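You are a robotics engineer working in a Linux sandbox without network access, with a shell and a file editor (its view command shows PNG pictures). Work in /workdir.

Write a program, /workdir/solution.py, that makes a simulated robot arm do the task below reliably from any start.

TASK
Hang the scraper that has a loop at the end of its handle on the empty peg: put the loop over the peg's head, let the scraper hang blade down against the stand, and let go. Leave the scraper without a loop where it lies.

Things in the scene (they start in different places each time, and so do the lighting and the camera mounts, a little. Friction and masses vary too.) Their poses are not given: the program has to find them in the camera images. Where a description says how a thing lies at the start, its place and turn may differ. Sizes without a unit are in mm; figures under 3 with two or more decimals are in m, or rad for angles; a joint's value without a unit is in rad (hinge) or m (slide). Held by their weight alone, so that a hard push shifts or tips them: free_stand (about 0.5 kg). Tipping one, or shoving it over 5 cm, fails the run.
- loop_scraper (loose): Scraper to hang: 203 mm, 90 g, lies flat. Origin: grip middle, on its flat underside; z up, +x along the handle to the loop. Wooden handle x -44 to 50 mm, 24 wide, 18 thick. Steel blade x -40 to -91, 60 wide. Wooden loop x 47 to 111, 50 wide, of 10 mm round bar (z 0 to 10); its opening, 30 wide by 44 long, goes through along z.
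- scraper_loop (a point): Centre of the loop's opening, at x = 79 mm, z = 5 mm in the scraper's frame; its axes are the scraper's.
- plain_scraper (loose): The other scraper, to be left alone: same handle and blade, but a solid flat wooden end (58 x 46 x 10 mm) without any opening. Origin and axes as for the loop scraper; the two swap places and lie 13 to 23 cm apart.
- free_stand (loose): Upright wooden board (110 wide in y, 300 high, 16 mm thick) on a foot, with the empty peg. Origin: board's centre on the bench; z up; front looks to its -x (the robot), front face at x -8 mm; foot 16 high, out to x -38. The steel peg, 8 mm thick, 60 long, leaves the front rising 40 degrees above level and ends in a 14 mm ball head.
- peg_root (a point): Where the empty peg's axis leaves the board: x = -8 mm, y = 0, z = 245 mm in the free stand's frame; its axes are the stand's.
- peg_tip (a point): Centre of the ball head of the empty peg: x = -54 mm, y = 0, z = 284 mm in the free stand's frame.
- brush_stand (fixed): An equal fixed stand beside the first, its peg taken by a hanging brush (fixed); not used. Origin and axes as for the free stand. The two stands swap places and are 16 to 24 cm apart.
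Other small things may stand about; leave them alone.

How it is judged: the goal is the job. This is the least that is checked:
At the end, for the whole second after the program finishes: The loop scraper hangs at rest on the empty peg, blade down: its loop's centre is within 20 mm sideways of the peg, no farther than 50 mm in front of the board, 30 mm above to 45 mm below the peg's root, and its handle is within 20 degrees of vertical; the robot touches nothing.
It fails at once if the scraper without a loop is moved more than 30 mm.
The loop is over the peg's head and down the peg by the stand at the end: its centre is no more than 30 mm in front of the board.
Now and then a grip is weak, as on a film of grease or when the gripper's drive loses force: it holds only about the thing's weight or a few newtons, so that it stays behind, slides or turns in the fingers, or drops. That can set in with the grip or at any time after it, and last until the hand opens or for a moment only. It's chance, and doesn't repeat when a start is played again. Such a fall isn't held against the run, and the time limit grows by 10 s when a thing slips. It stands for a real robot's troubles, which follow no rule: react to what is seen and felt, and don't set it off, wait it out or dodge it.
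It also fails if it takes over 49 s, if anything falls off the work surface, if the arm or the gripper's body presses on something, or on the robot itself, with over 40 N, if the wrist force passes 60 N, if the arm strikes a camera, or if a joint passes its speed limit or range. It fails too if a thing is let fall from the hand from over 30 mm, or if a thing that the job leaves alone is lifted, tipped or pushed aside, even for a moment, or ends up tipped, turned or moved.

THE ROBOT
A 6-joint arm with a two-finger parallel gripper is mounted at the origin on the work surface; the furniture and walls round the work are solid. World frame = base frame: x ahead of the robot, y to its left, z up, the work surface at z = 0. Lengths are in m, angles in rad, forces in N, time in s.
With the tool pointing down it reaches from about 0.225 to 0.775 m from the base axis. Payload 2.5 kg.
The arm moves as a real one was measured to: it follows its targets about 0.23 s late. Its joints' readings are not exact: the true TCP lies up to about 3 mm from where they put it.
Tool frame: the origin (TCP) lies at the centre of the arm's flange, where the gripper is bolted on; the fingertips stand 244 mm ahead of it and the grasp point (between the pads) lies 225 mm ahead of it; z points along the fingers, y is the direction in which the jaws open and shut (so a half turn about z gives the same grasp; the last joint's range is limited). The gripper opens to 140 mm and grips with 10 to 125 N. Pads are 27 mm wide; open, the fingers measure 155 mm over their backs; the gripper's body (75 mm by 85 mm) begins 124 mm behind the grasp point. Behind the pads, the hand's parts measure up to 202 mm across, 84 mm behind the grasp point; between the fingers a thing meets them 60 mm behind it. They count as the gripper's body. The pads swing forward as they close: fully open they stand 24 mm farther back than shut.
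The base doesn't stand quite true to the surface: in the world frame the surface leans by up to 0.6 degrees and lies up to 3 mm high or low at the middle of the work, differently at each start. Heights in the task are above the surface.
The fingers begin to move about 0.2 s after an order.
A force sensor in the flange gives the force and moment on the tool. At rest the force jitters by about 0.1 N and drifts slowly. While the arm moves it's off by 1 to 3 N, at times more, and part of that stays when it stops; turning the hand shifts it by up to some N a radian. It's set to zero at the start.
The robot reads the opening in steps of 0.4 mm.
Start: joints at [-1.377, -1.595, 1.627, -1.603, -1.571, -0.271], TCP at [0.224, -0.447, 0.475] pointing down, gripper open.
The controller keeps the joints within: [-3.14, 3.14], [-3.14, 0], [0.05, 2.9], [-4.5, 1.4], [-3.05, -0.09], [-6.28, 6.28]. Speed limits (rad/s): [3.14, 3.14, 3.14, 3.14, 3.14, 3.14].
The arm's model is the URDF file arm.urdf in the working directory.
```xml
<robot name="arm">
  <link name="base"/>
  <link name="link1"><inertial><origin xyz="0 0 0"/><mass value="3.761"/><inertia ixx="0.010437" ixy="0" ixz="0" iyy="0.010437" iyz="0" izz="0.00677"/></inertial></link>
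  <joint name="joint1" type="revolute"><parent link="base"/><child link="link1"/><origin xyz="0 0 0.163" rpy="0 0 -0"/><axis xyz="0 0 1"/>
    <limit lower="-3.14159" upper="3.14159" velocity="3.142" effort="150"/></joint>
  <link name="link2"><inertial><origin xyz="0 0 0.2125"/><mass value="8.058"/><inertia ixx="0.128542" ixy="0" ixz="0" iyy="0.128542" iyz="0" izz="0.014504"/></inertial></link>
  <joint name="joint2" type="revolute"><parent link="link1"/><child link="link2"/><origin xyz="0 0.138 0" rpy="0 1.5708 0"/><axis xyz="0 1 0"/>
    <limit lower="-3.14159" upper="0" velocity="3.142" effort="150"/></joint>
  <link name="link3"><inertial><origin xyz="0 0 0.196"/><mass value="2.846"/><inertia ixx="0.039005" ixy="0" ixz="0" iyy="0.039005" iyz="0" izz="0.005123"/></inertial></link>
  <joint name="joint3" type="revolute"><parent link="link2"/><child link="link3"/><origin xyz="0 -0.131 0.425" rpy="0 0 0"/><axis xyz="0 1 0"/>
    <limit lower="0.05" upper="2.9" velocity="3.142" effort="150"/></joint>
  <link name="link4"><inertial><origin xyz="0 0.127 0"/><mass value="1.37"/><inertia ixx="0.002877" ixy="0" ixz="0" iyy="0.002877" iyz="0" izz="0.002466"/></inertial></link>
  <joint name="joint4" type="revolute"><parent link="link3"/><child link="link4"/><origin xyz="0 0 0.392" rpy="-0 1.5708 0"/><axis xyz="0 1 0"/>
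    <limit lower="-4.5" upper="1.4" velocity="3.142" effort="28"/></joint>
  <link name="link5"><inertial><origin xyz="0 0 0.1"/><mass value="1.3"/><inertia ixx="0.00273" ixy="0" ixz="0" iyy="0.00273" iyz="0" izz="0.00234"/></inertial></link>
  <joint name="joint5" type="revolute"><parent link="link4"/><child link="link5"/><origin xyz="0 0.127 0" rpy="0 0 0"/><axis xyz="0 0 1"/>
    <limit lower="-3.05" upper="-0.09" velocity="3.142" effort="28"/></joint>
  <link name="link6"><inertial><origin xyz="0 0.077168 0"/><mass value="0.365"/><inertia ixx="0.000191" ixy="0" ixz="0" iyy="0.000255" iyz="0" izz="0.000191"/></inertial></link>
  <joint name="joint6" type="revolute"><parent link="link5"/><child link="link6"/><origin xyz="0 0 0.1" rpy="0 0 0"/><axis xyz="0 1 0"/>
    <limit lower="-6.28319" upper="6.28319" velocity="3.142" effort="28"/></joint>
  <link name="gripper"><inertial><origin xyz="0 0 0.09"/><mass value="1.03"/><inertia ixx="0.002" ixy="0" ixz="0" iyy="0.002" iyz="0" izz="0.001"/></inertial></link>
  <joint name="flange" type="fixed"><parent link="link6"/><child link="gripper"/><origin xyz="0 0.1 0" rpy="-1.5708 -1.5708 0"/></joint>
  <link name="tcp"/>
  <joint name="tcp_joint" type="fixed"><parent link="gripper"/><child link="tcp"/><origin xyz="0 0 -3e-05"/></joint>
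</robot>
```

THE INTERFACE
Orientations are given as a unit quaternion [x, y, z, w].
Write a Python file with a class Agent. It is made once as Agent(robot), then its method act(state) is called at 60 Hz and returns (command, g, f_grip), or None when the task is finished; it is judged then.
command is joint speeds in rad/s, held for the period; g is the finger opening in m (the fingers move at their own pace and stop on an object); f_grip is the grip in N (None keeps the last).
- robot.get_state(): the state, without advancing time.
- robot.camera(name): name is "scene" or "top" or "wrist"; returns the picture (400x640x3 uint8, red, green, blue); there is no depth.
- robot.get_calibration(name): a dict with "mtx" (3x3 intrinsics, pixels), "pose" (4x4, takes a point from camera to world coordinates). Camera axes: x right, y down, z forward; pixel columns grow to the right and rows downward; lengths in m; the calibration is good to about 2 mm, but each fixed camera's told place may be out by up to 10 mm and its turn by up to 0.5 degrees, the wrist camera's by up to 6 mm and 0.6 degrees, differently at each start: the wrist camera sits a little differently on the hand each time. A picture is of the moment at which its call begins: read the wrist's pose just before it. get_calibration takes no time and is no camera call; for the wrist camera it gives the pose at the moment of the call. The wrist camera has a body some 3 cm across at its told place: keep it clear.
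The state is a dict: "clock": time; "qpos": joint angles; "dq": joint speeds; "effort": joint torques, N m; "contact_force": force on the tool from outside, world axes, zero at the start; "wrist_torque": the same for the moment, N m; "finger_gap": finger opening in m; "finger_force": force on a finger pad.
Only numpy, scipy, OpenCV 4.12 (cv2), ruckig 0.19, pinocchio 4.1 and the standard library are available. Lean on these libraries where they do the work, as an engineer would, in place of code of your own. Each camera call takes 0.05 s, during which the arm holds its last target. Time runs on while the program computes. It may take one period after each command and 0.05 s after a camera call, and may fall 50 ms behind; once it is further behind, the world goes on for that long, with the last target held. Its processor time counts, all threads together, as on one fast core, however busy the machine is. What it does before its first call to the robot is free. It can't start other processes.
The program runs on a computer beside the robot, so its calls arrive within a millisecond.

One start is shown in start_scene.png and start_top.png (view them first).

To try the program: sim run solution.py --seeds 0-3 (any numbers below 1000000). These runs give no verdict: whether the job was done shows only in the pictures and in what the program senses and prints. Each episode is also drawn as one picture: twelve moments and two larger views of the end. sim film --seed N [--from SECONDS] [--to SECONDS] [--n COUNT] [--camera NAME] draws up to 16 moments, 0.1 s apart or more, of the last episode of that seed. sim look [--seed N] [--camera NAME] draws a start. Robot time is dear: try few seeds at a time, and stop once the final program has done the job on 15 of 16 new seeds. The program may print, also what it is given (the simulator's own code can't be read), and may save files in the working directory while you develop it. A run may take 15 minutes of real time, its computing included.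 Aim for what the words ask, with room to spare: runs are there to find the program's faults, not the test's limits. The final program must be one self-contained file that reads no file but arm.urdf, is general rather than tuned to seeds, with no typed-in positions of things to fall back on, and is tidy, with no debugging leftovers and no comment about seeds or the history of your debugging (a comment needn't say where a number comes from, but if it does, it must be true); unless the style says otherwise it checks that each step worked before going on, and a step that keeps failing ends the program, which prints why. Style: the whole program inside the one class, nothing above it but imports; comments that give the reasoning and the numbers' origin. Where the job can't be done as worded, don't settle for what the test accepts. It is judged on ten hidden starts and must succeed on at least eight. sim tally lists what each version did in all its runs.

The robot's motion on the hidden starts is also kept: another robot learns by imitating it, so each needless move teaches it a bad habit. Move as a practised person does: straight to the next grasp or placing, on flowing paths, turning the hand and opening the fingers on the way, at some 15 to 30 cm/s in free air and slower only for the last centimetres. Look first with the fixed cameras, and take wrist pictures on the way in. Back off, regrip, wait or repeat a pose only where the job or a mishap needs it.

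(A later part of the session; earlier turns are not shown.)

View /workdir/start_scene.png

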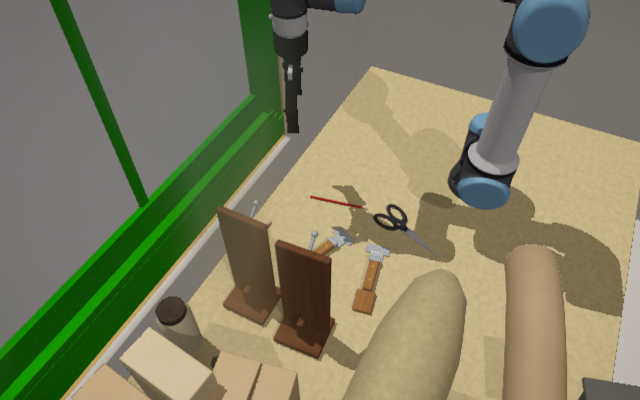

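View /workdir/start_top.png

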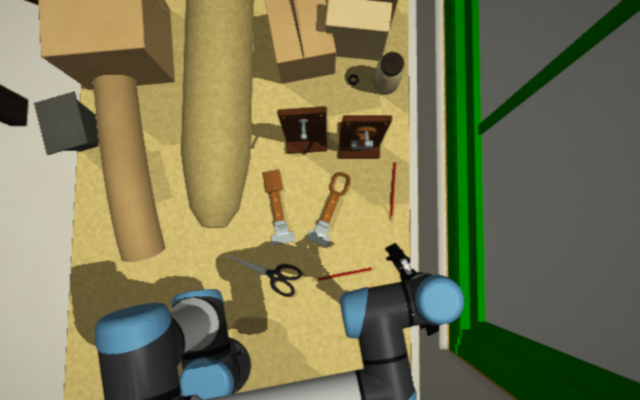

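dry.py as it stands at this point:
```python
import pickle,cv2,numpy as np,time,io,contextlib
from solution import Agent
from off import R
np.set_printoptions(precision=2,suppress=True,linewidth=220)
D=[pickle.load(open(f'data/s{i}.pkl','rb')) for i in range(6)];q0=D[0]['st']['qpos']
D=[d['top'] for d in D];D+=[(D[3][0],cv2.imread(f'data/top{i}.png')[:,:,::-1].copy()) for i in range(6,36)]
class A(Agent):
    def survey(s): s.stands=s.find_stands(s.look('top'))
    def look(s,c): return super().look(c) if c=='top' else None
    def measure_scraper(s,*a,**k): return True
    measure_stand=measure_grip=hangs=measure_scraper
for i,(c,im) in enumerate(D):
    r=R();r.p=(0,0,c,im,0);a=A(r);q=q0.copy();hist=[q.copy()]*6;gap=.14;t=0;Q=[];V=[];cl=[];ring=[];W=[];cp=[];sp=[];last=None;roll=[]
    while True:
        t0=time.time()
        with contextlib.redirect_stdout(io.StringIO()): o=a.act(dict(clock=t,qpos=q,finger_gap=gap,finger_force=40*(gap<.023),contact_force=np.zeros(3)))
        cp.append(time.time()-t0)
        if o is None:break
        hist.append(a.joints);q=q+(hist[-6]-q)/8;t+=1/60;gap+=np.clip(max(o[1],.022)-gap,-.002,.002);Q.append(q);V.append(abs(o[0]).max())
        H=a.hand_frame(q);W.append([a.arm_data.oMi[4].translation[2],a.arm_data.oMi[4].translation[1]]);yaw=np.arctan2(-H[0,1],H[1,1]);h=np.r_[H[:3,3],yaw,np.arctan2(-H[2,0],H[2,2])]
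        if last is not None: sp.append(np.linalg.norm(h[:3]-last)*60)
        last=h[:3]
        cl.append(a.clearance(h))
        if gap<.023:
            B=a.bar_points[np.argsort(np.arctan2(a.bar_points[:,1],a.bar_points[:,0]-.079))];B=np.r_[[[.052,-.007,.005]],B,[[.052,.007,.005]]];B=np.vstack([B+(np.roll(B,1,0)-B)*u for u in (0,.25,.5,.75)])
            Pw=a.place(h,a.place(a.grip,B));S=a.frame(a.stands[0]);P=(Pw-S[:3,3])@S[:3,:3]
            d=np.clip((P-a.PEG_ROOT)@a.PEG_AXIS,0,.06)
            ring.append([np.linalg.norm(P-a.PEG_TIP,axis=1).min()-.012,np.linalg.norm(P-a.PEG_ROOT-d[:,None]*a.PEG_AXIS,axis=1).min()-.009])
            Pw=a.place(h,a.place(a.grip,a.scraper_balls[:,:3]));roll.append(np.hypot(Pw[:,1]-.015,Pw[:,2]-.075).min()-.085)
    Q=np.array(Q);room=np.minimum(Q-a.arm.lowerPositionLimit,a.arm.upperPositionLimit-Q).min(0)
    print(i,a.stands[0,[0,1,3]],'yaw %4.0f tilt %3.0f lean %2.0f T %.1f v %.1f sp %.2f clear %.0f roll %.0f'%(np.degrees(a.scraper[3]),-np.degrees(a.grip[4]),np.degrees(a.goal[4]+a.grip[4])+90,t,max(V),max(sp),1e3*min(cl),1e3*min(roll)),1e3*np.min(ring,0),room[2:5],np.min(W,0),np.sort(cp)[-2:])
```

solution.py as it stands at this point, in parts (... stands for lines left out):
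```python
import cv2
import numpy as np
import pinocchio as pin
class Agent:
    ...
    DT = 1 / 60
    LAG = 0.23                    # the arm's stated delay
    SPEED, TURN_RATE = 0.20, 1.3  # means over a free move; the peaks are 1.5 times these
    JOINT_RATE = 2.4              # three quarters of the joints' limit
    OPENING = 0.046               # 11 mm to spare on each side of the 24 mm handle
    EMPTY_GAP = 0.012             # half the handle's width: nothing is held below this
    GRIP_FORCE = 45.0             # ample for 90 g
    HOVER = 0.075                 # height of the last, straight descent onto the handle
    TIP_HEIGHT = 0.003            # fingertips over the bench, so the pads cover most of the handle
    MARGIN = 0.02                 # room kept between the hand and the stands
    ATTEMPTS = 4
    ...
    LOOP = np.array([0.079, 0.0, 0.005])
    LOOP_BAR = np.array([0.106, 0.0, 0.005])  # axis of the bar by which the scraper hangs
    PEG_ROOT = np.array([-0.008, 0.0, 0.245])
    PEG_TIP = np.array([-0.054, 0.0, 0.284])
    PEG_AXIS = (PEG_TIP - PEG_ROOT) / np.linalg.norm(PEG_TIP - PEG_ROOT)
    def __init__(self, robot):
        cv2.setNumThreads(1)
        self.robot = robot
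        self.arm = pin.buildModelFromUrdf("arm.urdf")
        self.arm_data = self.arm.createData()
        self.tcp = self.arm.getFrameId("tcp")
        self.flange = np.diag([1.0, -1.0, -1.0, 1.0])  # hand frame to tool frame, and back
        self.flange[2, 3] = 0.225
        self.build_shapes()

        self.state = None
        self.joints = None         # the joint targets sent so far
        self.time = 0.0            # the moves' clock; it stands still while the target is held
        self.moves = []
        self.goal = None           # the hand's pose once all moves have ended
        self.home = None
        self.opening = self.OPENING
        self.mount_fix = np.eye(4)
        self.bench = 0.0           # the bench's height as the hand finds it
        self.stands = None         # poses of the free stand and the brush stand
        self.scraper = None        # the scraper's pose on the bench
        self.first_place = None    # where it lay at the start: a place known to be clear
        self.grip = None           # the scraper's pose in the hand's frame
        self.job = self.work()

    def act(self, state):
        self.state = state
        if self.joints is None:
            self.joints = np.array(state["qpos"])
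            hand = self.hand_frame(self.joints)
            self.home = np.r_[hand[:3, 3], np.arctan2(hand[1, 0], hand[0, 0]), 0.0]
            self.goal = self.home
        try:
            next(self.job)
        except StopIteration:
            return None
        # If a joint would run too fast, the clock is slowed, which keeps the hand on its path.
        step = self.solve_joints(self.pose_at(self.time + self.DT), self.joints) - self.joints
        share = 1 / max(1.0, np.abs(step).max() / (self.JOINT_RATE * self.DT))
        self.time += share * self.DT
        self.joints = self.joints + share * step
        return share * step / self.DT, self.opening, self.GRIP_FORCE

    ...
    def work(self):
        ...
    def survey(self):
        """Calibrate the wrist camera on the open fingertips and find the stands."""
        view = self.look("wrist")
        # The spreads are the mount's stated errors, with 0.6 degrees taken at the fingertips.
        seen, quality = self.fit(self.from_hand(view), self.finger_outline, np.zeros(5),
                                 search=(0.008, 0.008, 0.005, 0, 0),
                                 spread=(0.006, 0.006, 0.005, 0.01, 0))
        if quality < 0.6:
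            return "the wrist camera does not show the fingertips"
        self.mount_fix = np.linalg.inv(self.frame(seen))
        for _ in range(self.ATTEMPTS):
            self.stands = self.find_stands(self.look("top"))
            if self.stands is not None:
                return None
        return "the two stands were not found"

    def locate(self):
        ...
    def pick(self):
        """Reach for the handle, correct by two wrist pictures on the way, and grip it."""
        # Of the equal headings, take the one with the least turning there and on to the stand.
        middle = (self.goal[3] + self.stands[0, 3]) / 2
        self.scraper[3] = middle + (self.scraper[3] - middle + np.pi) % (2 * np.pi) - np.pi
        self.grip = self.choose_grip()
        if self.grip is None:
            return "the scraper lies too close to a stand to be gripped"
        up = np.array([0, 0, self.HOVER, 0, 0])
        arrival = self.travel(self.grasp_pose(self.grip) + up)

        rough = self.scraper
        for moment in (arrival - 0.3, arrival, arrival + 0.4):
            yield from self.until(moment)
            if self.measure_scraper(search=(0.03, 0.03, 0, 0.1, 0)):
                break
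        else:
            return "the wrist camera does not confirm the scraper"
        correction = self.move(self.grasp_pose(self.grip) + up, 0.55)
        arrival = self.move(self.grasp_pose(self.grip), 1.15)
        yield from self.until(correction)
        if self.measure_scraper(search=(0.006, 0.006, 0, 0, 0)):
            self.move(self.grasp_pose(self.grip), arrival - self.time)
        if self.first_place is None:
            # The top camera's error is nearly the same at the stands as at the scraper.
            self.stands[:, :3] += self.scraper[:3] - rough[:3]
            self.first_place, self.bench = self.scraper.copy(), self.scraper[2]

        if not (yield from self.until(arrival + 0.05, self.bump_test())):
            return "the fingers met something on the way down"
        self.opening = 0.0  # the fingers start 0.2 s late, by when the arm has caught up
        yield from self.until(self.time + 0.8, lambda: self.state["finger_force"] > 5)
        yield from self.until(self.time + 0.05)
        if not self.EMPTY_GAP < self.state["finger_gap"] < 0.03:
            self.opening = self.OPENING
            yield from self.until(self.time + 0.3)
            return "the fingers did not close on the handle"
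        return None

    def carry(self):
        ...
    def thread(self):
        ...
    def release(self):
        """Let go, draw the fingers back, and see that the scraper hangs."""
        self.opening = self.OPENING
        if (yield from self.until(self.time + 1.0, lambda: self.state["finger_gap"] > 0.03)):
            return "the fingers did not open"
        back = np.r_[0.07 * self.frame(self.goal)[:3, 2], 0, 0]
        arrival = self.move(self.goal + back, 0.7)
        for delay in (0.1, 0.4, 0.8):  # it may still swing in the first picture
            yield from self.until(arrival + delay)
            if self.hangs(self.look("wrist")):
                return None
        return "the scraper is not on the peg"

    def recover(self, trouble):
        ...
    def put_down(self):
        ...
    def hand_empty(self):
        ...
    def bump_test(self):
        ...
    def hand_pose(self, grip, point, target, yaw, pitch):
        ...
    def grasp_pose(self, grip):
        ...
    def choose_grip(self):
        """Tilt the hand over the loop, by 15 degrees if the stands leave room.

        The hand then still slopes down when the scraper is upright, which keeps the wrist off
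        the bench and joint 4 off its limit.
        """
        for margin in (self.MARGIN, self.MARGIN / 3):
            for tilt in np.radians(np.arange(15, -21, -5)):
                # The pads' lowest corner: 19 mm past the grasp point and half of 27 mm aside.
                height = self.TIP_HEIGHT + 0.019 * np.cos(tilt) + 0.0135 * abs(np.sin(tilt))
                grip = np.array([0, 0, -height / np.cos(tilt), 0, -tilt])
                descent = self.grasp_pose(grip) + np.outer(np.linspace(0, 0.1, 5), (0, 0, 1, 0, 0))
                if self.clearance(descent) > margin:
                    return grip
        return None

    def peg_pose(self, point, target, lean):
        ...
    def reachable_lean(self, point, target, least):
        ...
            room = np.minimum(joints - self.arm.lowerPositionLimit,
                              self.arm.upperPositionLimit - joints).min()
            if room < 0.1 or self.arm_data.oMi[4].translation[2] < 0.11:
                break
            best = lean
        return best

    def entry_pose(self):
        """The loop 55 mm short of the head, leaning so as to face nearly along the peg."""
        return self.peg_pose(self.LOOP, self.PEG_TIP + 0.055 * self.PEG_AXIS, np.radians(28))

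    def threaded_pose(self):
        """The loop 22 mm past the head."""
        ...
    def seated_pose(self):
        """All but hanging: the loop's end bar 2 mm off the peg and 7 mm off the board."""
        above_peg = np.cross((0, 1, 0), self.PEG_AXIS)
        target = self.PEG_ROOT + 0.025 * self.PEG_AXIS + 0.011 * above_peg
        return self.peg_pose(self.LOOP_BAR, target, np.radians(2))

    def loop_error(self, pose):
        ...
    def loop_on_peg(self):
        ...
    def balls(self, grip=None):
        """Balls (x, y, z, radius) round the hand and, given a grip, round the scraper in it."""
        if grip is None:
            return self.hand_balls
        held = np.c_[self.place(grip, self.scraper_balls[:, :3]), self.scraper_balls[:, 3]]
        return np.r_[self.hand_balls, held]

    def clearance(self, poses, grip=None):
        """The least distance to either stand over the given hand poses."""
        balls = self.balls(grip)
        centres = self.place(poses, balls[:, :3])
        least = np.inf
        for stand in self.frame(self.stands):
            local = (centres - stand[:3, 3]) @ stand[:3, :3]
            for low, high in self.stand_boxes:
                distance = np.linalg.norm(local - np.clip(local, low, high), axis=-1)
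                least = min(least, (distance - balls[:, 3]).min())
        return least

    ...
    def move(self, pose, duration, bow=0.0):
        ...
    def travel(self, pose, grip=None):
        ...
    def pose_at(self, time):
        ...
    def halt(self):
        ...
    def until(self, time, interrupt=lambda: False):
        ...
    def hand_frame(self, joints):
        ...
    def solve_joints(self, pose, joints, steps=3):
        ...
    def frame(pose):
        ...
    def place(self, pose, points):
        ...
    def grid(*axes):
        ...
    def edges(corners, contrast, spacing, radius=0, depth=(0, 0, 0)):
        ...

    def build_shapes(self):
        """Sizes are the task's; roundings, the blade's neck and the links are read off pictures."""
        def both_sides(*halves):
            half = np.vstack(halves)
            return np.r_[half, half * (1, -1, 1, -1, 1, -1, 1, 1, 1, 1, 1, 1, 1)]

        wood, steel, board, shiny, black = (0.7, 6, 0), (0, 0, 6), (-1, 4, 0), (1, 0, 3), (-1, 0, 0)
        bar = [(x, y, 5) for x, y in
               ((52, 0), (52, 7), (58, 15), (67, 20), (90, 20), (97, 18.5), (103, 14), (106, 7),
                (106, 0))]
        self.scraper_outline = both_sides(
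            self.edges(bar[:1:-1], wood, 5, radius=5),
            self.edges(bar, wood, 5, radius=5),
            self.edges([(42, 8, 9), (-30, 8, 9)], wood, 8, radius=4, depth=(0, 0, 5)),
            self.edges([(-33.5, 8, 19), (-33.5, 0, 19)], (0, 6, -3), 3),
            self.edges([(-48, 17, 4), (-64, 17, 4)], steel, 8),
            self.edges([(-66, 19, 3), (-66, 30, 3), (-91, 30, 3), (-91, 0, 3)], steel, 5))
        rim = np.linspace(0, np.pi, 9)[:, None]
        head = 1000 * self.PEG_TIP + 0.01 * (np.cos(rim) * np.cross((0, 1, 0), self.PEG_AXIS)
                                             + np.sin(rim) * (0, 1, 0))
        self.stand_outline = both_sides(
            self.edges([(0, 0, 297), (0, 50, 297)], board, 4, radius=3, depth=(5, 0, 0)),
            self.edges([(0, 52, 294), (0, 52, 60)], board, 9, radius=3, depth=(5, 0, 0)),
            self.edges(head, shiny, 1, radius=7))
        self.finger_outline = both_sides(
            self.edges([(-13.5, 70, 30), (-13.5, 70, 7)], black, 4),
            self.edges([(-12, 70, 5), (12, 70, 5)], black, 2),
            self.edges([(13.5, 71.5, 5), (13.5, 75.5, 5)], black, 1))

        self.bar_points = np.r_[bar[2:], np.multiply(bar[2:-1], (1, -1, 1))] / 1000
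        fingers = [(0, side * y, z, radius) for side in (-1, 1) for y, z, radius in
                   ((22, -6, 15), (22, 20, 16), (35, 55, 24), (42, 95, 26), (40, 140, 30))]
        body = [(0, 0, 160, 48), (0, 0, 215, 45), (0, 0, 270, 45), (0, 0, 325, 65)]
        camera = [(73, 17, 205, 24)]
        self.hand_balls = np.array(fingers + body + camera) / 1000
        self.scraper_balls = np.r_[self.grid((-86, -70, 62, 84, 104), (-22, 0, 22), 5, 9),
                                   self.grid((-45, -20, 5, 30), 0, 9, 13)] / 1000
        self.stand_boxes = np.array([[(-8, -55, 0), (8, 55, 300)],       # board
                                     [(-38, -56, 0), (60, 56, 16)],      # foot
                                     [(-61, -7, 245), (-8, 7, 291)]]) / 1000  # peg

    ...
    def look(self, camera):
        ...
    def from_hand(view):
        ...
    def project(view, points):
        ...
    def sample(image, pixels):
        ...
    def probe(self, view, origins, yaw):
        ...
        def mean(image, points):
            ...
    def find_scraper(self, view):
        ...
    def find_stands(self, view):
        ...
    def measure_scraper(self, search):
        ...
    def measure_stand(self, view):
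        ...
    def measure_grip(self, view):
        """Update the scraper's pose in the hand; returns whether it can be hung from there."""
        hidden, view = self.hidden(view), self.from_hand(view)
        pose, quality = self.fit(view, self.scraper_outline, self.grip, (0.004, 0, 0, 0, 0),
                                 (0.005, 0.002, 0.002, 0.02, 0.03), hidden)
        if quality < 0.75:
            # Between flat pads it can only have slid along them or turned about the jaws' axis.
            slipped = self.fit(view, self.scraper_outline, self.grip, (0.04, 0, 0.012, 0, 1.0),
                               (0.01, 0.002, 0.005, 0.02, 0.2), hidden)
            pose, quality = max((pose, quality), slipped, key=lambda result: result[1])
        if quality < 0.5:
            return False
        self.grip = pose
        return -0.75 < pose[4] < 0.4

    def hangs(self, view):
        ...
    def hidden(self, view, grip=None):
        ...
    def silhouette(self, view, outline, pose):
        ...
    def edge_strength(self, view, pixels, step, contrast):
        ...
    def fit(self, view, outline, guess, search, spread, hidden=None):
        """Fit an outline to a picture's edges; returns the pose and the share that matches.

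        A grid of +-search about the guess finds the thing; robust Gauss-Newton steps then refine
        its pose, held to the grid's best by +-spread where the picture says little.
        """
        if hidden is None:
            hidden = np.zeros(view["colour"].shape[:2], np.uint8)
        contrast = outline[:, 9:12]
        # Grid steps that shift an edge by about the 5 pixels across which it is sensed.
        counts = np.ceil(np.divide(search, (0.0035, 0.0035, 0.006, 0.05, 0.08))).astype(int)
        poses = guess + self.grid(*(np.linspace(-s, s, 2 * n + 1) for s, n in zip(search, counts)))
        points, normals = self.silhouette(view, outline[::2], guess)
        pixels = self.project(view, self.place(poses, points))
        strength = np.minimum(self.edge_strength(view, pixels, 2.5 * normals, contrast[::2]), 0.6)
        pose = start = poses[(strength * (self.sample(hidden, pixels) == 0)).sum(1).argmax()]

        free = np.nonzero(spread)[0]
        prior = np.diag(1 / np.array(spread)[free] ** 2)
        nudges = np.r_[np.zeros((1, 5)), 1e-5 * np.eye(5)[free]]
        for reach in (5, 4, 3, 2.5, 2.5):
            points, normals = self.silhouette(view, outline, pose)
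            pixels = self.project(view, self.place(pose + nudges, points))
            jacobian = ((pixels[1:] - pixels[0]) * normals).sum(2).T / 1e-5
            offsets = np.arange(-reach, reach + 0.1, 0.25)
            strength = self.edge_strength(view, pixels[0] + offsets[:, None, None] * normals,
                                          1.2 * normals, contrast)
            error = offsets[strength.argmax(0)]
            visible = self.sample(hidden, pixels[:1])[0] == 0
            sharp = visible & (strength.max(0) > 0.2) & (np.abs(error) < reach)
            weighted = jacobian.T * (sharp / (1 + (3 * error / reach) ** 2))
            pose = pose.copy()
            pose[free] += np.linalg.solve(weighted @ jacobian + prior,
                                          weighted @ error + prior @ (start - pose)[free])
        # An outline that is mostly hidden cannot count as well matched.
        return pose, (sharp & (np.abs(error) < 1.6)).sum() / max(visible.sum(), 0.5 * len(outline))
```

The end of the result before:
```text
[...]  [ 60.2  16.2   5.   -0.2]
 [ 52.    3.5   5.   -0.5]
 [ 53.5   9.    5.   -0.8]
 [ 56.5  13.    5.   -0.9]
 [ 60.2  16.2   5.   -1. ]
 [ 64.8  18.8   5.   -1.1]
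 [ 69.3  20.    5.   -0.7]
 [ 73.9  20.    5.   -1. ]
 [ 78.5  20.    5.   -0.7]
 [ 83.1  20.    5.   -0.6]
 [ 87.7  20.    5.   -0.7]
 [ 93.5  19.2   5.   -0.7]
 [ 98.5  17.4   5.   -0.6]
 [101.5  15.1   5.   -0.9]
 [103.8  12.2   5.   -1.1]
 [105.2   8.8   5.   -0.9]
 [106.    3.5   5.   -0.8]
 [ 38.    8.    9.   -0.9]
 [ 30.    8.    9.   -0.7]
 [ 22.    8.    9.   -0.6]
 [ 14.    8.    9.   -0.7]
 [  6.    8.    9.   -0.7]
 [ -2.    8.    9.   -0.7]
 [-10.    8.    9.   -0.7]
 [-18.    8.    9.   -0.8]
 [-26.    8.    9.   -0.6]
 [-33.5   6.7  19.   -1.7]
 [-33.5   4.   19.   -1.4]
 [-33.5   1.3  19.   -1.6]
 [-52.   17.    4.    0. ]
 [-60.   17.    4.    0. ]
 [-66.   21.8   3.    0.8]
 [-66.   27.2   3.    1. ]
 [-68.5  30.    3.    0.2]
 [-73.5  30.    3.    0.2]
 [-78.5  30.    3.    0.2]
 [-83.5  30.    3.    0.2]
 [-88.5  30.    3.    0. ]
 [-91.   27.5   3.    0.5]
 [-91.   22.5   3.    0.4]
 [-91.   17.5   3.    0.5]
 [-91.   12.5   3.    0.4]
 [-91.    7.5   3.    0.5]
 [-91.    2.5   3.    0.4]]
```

```bash
cd /workdir; cat > ed.py <<'E'
class Ed:
    def __init__(s): s.t=open('solution.py').read()
    def rep(s,a,b):
        assert s.t.count(a)==1,(s.t.count(a),a); s.t=s.t.replace(a,b)
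    def between(s,a,b,new):
        i=s.t.index(a);j=s.t.index(b,i);s.t=s.t[:i]+new+s.t[j:]
    def save(s): open('solution.py','w').write(s.t)
E
python3 - <<'E'
from ed import Ed
e=Ed()
e.between("        for margin in (self.MARGIN, self.MARGIN / 3):","    def entry_pose",'''        best, chosen = -np.inf, None
        for tilt in np.radians(np.arange(-20, 16, 5)):
            # The pads' lowest corner: 19 mm past the grasp point and half of 27 mm aside.
            height = self.TIP_HEIGHT + 0.019 * np.cos(tilt) + 0.0135 * abs(np.sin(tilt))
            grip = np.array([0, 0, -height / np.cos(tilt), 0, -tilt])
            descent = self.grasp_pose(grip) + np.outer(np.linspace(0, 0.08, 5), (0, 0, 1, 0, 0))
            room = self.clearance(descent)
            worth = min(room, self.MARGIN) + 0.03 * tilt  # 10 degrees are worth 5 mm of room
            if room > 0 and worth > best:
                best, chosen = worth, grip
        return chosen

    def choose_skew(self):
        """Face the board squarely, unless the brush stand or the arm's own limits are in the way."""
        skews, costs = np.radians((0, -7, 7, -14, 14, -21, 21)), []
        for self.skew in skews:
            poses = np.linspace(self.entry_pose(), self.seated_pose(), 6)
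            lean = poses[-1, 4] + self.grip[4] + np.pi / 2
            lack = max(0, self.MARGIN - self.clearance(poses, self.grip, self.stands[1:]))
            costs.append(lean + 0.6 * abs(self.skew) + 20 * lack)
        self.skew = skews[np.argmin(costs)]

    def peg_pose(self, point, target, lean):
        """Hold a point of the scraper at a target in the stand's frame, its blade leaning out.

        It leans further if the hand cannot be lowered that far: the joints keep 0.18 rad of their
        range (which also keeps the wrist from its singularity) and the wrist 11 cm of height.
        """
        target, yaw = self.place(self.stands[0], target), self.stands[0, 3] + self.skew
        joints, reached = self.home_joints, None
        # A hand sloping down by 0.9 rad is within easy reach; lower it from there.
        for trial in np.unique(np.maximum(self.grip[4] + np.linspace(0.9, 0.18, 19), lean))[::-1]:
            pose = self.hand_pose(self.grip, point, target, yaw, trial - np.pi / 2)
            joints = self.solve_joints(pose, joints, steps=15)
            room = np.minimum(joints - self.arm.lowerPositionLimit,
                              self.arm.upperPositionLimit - joints).min()
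            if reached is not None and (room < 0.18 or self.arm_data.oMi[4].translation[2] < 0.11):
                break
            reached = pose
        return reached

''')
e.rep("target = self.PEG_ROOT + 0.025 * self.PEG_AXIS + 0.011 * above_peg","""out = 0.025 + 0.02 * abs(self.skew)  # a skewed loop has one side nearer to the board
        target = self.PEG_ROOT + out * self.PEG_AXIS + 0.011 * above_peg""")
e.rep('''def clearance(self, poses, grip=None):
        """The least distance to either stand over the given hand poses."""''','''def clearance(self, poses, grip=None, stands=None):
        """The least distance to the stands (both, by default) over the given hand poses."""''')
e.rep("for stand in self.frame(self.stands):","for stand in self.frame(self.stands if stands is None else stands):")
e.rep("        self.home = None\n","        self.home = self.home_joints = None\n")
e.rep('self.joints = np.array(state["qpos"])\n            hand','self.joints = self.home_joints = np.array(state["qpos"])\n            hand')
e.rep("        self.job = self.work()","        self.skew = 0.0            # the hand's heading at the peg, less the stand's\n        self.job = self.work()")
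e.rep("        up = np.array([0, 0, self.HOVER","        self.choose_skew()\n        up = np.array([0, 0, self.HOVER")
e.rep("""        back = np.r_[0.07 * self.frame(self.goal)[:3, 2], 0, 0]
        arrival = self.move(self.goal + back, 0.7)""","""        # Raising the wrist meanwhile keeps the elbow from folding any further.
        back = np.r_[0.05 * self.frame(self.goal)[:3, 2], 0, 0.2]
        arrival = self.move(self.goal + back, 0.8)""")
e.rep("""            self.edges(bar[:1:-1], wood, 5, radius=5),
            self.edges(bar, wood, 5, radius=5),
            self.edges([(42, 8, 9), (-30, 8, 9)], wood, 8, radius=4, depth=(0, 0, 5)),
            self.edges([(-33.5, 8, 19), (-33.5, 0, 19)], (0, 6, -3), 3),
""","""            self.edges(bar[:1:-1], wood, 5, radius=4.4),
            self.edges(bar, wood, 5, radius=4.4),
            self.edges([(42, 8, 9), (-30, 8, 9)], wood, 8, radius=3.4, depth=(0, 0, 5)),
            *(self.edges((x, 0, 18.5) + 3 * arc @ np.eye(3)[:2], brass, 3) for x in (-15, 25)),
            self.edges([(-32, 8, 19), (-32, 0, 19)], (0, 6, -3), 2),  # wood ends, steel begins
""")
e.rep("""[(-66, 19, 3), (-66, 30, 3), (-91, 30, 3), (-91, 0, 3)], steel, 5))
        rim = np.linspace(0, np.pi, 9)[:, None]
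        head = 1000 * self.PEG_TIP + 0.01 * (np.cos(rim) * np.cross((0, 1, 0), self.PEG_AXIS)
                                             + np.sin(rim) * (0, 1, 0))
""","""[(-65.5, 19, 3), (-65.5, 30, 3), (-91, 30, 3), (-91, 0, 3)], steel, 3.5))
        head = 1000 * self.PEG_TIP + 0.01 * arc @ (np.cross((0, 1, 0), self.PEG_AXIS), (0, 1, 0))
""")
e.rep("""        wood, steel, board, shiny, black = (0.7, 6, 0), (0, 0, 6), (-1, 4, 0), (1, 0, 3), (-1, 0, 0)
""","""        wood, steel, brass = (0.7, 6, 0), (0, 0, 6), (1, -4, 0)
        board, shiny, black = (-1, 4, 0), (1, 0, 3), (-1, 0, 0)
        arc = np.array([(np.cos(angle), np.sin(angle)) for angle in np.linspace(0, np.pi, 7)])
""")
e.rep("        self.scraper_outline = both_sides(","        # In the pictures the wood's colour ends 0.6 mm short of its true edge.\n        self.scraper_outline = both_sides(")
e.rep("(0.0035, 0.0035, 0.006, 0.05, 0.08)","(0.0035, 0.0035, 0.004, 0.05, 0.05)")
e.rep("""(0.004, 0, 0, 0, 0),
                                 (0.005, 0.002, 0.002, 0.02, 0.03), hidden)""","""(0.01, 0, 0.004, 0, 0.15),
                                 spread, hidden)""")
e.rep("(0.01, 0.002, 0.005, 0.02, 0.2), hidden)","spread, hidden)")
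e.rep("""            # Between flat pads it can only have slid along them or turned about the jaws' axis.
""","")
e.rep("""self.from_hand(view)
        pose, quality = self.fit(view, self.scraper_outline, self.grip""","""self.from_hand(view)
        # Between flat pads it can only slide along them or turn about the jaws' axis.
        spread = (0.01, 0.002, 0.005, 0.02, 0.1)
        pose, quality = self.fit(view, self.scraper_outline, self.grip""")
e.save()
E
sed -i 's/a.arm_data.oMi\[4\].translation\[1\]\]/seg(a)]/; s/^class A(Agent):/def seg(a):\n    T=a.arm_data.oMi[2];p=T.actInv(a.arm_data.oMi[6].translation);p[2]-=np.clip(p[2],0,.425);return np.linalg.norm(p)\nclass A(Agent):/; s/print(i,a.stands/print(i,round(np.degrees(a.skew)),a.stands/' dry.py
OMP_NUM_THREADS=1 python3 dry.py;OMP_NUM_THREADS=1 python3 off.py
```

```text
0 0 [ 0.66 -0.22 -0.14] yaw -170 tilt  15 lean 13 T 9.1 v 1.9 sp 0.27 clear 15 roll 44 [7.66 3.32] [0.39 0.47 0.76] [0.18 0.25] [0.   0.24]
1 0 [ 0.55 -0.34  0.14] yaw   50 tilt  10 lean 19 T 7.5 v 1.4 sp 0.32 clear 23 roll 87 [7.59 2.65] [0.58 2.01 0.21] [0.27 0.39] [0.   0.29]
2 0 [ 0.61 -0.17 -0.14] yaw    0 tilt  15 lean 13 T 7.2 v 1.7 sp 0.31 clear 15 roll 70 [7.5  3.23] [0.22 0.37 0.73] [0.18 0.2 ] [0.   0.21]
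3 0 [ 0.63 -0.34  0.  ] yaw -170 tilt  15 lean 13 T 8.9 v 2.0 sp 0.26 clear 15 roll 143 [7.62 3.13] [0.62 0.94 0.38] [0.19 0.33] [0.   0.21]
4 0 [ 0.59 -0.16 -0.21] yaw -175 tilt  15 lean 13 T 8.7 v 1.8 sp 0.21 clear 15 roll 57 [7.54 3.25] [0.16 0.28 0.83] [0.17 0.18] [0.   0.15]
5 0 [ 0.6  -0.35 -0.07] yaw -200 tilt  15 lean 13 T 9.7 v 2.2 sp 0.27 clear 15 roll 1 [7.59 3.46] [0.54 0.87 0.4 ] [0.19 0.31] [0.   0.25]
6 0 [ 0.6  -0.22 -0.07] yaw -110 tilt  15 lean 13 T 8.0 v 1.7 sp 0.26 clear 15 roll 122 [7.47 3.21] [0.29 0.55 0.53] [0.18 0.23] [0.   0.17]
7 0 [ 0.63 -0.34 -0.07] yaw -210 tilt  15 lean 13 T 9.7 v 2.1 sp 0.26 clear 15 roll 65 [7.62 3.48] [0.56 0.79 0.46] [0.18 0.31] [0.   0.15]
8 0 [ 0.62 -0.16  0.07] yaw -145 tilt  15 lean 13 T 8.7 v 1.9 sp 0.26 clear 15 roll 61 [7.46 3.2 ] [0.31 0.63 0.46] [0.18 0.24] [0.   0.24]
9 0 [ 0.59 -0.35  0.07] yaw -190 tilt  15 lean 13 T 9.4 v 2.1 sp 0.27 clear 15 roll 101 [7.6  3.09] [0.61 1.29 0.27] [0.21 0.36] [0.   0.24]
10 14 [ 0.56 -0.17 -0.07] yaw -200 tilt  15 lean 13 T 9.6 v 2.1 sp 0.22 clear 13 roll 77 [7.05 2.86] [0.24 1.42 0.23] [0.23 0.27] [0.   0.23]
11 0 [ 0.62 -0.22 -0.21] yaw  -90 tilt  15 lean 13 T 7.3 v 1.5 sp 0.26 clear 15 roll 112 [7.6 3.2] [0.29 0.39 0.79] [0.17 0.22] [0.   0.25]
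12 0 [ 0.59 -0.37 -0.14] yaw -115 tilt  15 lean 13 T 8.6 v 2.1 sp 0.27 clear 15 roll 22 [7.6  3.16] [0.53 0.79 0.44] [0.19 0.3 ] [0.   0.17]
13 0 [ 0.62 -0.38 -0.07] yaw -170 tilt  15 lean 13 T 9.2 v 2.1 sp 0.27 clear 15 roll 97 [7.64 3.29] [0.64 0.89 0.42] [0.19 0.33] [0.   0.14]
14 0 [ 0.61 -0.33  0.07] yaw    5 tilt  15 lean 13 T 7.2 v 1.6 sp 0.29 clear 15 roll 157 [7.6  3.04] [0.6  1.13 0.3 ] [0.2  0.34] [0.  0.3]
15 -21 [ 0.65 -0.23 -0.14] yaw -105 tilt  15 lean 13 T 7.4 v 1.4 sp 0.32 clear 11 roll 113 [6.98 2.82] [0.41 0.39 1.31] [0.18 0.25] [0.   0.13]
16 0 [ 0.61 -0.37 -0.07] yaw   10 tilt   5 lean 17 T 7.3 v 1.5 sp 0.31 clear 19 roll 125 [7.45 3.17] [0.53 0.57 0.31] [0.14 0.29] [0.   0.14]
17 0 [ 0.57 -0.22 -0.07] yaw  -30 tilt   0 lean 22 T 7.6 v 2.4 sp 0.29 clear 27 roll 16 [6.54 3.  ] [0.13 0.21 0.32] [0.14 0.18] [0.  0.3]
18 0 [ 0.59 -0.38 -0.14] yaw -195 tilt  15 lean 13 T 9.2 v 2.0 sp 0.26 clear 15 roll 132 [7.6  3.31] [0.54 0.82 0.43] [0.19 0.31] [0.   0.23]
19 0 [ 0.6  -0.31 -0.14] yaw -135 tilt  15 lean 13 T 8.3 v 1.8 sp 0.26 clear 15 roll 124 [7.56 3.18] [0.41 0.64 0.51] [0.18 0.27] [0.   0.23]
20 0 [ 0.59 -0.33  0.  ] yaw -115 tilt  15 lean 13 T 8.4 v 2.0 sp 0.27 clear 15 roll 69 [7.57 3.07] [0.52 1.04 0.32] [0.2  0.32] [0.   0.21]
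21 0 [ 0.63 -0.18 -0.21] yaw -165 tilt  15 lean 13 T 8.9 v 1.8 sp 0.27 clear 15 roll 35 [7.68 3.19] [0.29 0.36 0.91] [0.17 0.22] [0.   0.17]
22 0 [ 0.58 -0.38  0.07] yaw   30 tilt  15 lean 13 T 7.1 v 1.5 sp 0.29 clear 15 roll 130 [7.64 2.9 ] [0.66 1.43 0.25] [0.22 0.38] [0.   0.28]
23 0 [ 0.61 -0.16 -0.21] yaw -165 tilt  15 lean 13 T 8.5 v 1.8 sp 0.26 clear 15 roll 57 [7.61 3.22] [0.21 0.3  0.88] [0.17 0.19] [0.   0.24]
24 0 [ 0.61 -0.37  0.  ] yaw  -15 tilt  10 lean 13 T 8.2 v 1.5 sp 0.28 clear 14 roll 15 [7.55 3.29] [0.6  0.8  0.27] [0.16 0.32] [0.   0.19]
25 0 [ 0.61 -0.2  -0.07] yaw   15 tilt  15 lean 13 T 7.3 v 1.6 sp 0.28 clear 15 roll 99 [7.47 3.21] [0.29 0.52 0.56] [0.18 0.23] [0.   0.22]
26 0 [ 0.64 -0.18  0.  ] yaw -100 tilt   5 lean 17 T 8.0 v 1.7 sp 0.26 clear 19 roll 88 [7.35 3.16] [0.28 0.22 0.49] [0.13 0.22] [0.   0.15]
27 0 [ 0.63 -0.34 -0.07] yaw    5 tilt  10 lean 13 T 7.4 v 1.4 sp 0.31 clear 14 roll 102 [7.56 3.3 ] [0.53 0.55 0.41] [0.15 0.29] [0.   0.18]
28 0 [ 0.64 -0.17 -0.14] yaw  -30 tilt  10 lean 16 T 7.9 v 1.4 sp 0.28 clear 19 roll -32 [7.58 3.09] [0.27 0.28 0.8 ] [0.16 0.21] [0.   0.17]
29 0 [ 0.59 -0.18 -0.07] yaw -170 tilt  15 lean 13 T 8.7 v 1.9 sp 0.26 clear 15 roll 85 [7.4  3.24] [0.21 0.48 0.55] [0.18 0.2 ] [0.   0.24]
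30 0 [ 0.64 -0.25  0.  ] yaw -190 tilt  15 lean 13 T 9.2 v 2.0 sp 0.25 clear 15 roll 126 [7.57 3.33] [0.46 0.71 0.48] [0.18 0.28] [0.  0.2]
31 0 [ 0.63 -0.32 -0.07] yaw  -45 tilt  15 lean 13 T 7.1 v 1.4 sp 0.28 clear 15 roll 140 [7.6  3.16] [0.53 0.76 0.47] [0.18 0.3 ] [0.   0.14]
32 0 [ 0.58 -0.35 -0.07] yaw    0 tilt  -5 lean 27 T 7.2 v 1.9 sp 0.30 clear 33 roll 127 [6.9 2.7] [0.41 0.65 0.21] [0.15 0.27] [0.   0.16]
33 0 [ 0.57 -0.35 -0.07] yaw  -50 tilt   0 lean 22 T 7.8 v 2.0 sp 0.29 clear 19 roll -4 [7.14 2.93] [0.4  0.64 0.21] [0.15 0.27] [0.   0.19]
34 0 [ 0.6  -0.15  0.07] yaw   10 tilt   5 lean 17 T 7.8 v 2.1 sp 0.31 clear 19 roll 16 [6.96 3.31] [0.17 0.25 0.33] [0.14 0.19] [0.   0.17]
35 0 [ 0.55 -0.34  0.14] yaw  125 tilt  15 lean 13 T 9.1 v 1.3 sp 0.24 clear 15 roll -10 [7.64 2.86] [0.57 1.87 0.21] [0.26 0.38] [0.   0.17]
1
   start 44 [-0.002   0.0039  0.0035  0.0063  0.    ] q 1.00  4 ms
[[ 0.5474 -0.3378  0.      0.1396  0.    ]
 [ 0.5985 -0.1713  0.     -0.1396  0.    ]] [ 0.432  -0.248   0.      0.8727  0.    ]
   way 150 [ 0.4384 -0.2601 -0.0032  0.8685  0.    ] q 1.00  21 ms
   pre 150 [ 0.4397 -0.2606 -0.0021  0.8695  0.    ] q 0.99  13 ms
5
   start 44 [ 0.0057 -0.0019  0.0011  0.005   0.    ] q 0.91  3 ms
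[[ 0.6035 -0.3501  0.     -0.0698  0.    ]
 [ 0.6308 -0.1785  0.     -0.4189  0.    ]] [ 0.484  -0.124   0.      2.7925  0.    ]
   way 150 [ 0.4889 -0.1189 -0.0038  2.8202  0.    ] q 0.95  13 ms
   pre 150 [ 0.4899 -0.1206 -0.0022  2.8211  0.    ] q 1.00  14 ms
   down 150 [ 0.4898 -0.1203 -0.002   2.8215  0.    ] q 1.00  15 ms
   shut 150 [ 0.0021 -0.0003 -0.0311  0.0078 -0.3042] q 0.96  3 ms
   lift 150 [ 0.002  -0.0003 -0.0307  0.0086 -0.2945] q 0.95  4 ms
   car 150 [ 0.0025 -0.0003 -0.0303  0.0108 -0.3103] q 0.93  4 ms
   car 88 [ 0.6155 -0.3518 -0.0097 -0.0326  0.    ] q 0.86  5 ms
   far 150 [ 0.003  -0.0003 -0.0296  0.0094 -0.306 ] q 0.94  4 ms
   far 88 [ 0.6163 -0.3509 -0.0092 -0.0511  0.    ] q 0.89  4 ms
   near 150 [ 0.0031 -0.0002 -0.029   0.0069 -0.3063] q 0.94  4 ms
   near 88 [ 0.6163 -0.3505 -0.0091 -0.0495  0.    ] q 0.97  4 ms
25
   start 44 [-0.0021  0.0038  0.0036  0.0057  0.    ] q 0.86  3 ms
[[ 0.6002 -0.2076  0.      0.      0.    ]
 [ 0.5495 -0.3557  0.     -0.2094  0.    ]] [ 0.356  -0.24    0.      0.3491  0.    ]
   way 150 [ 0.3671 -0.2326 -0.0014  0.3063  0.    ] q 1.00  14 ms
   pre 150 [ 0.3675 -0.2328 -0.0014  0.3057  0.    ] q 1.00  17 ms
   down 150 [ 0.3674 -0.2332 -0.0017  0.3058  0.    ] q 1.00  17 ms
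   shut 150 [ 0.0025 -0.0002 -0.0303 -0.0056  0.0054] q 0.99  3 ms
   lift 150 [ 0.0024 -0.0001 -0.0305 -0.0057 -0.0014] q 0.98  4 ms
   car 150 [ 0.0032  0.     -0.029  -0.0063  0.0001] q 0.94  4 ms
   car 88 [ 0.6198 -0.2053 -0.0065 -0.0249  0.    ] q 0.93  5 ms
   far 150 [ 0.0027 -0.0001 -0.03   -0.0056  0.0044] q 0.89  4 ms
   far 88 [ 0.6183 -0.2051 -0.0053 -0.0184  0.    ] q 0.94  5 ms
   near 150 [-0.0033 -0.     -0.0307  0.0019  0.0862] q 0.94  4 ms
   near 88 [ 0.6187 -0.2055 -0.0054 -0.0135  0.    ] q 0.93  5 ms
```

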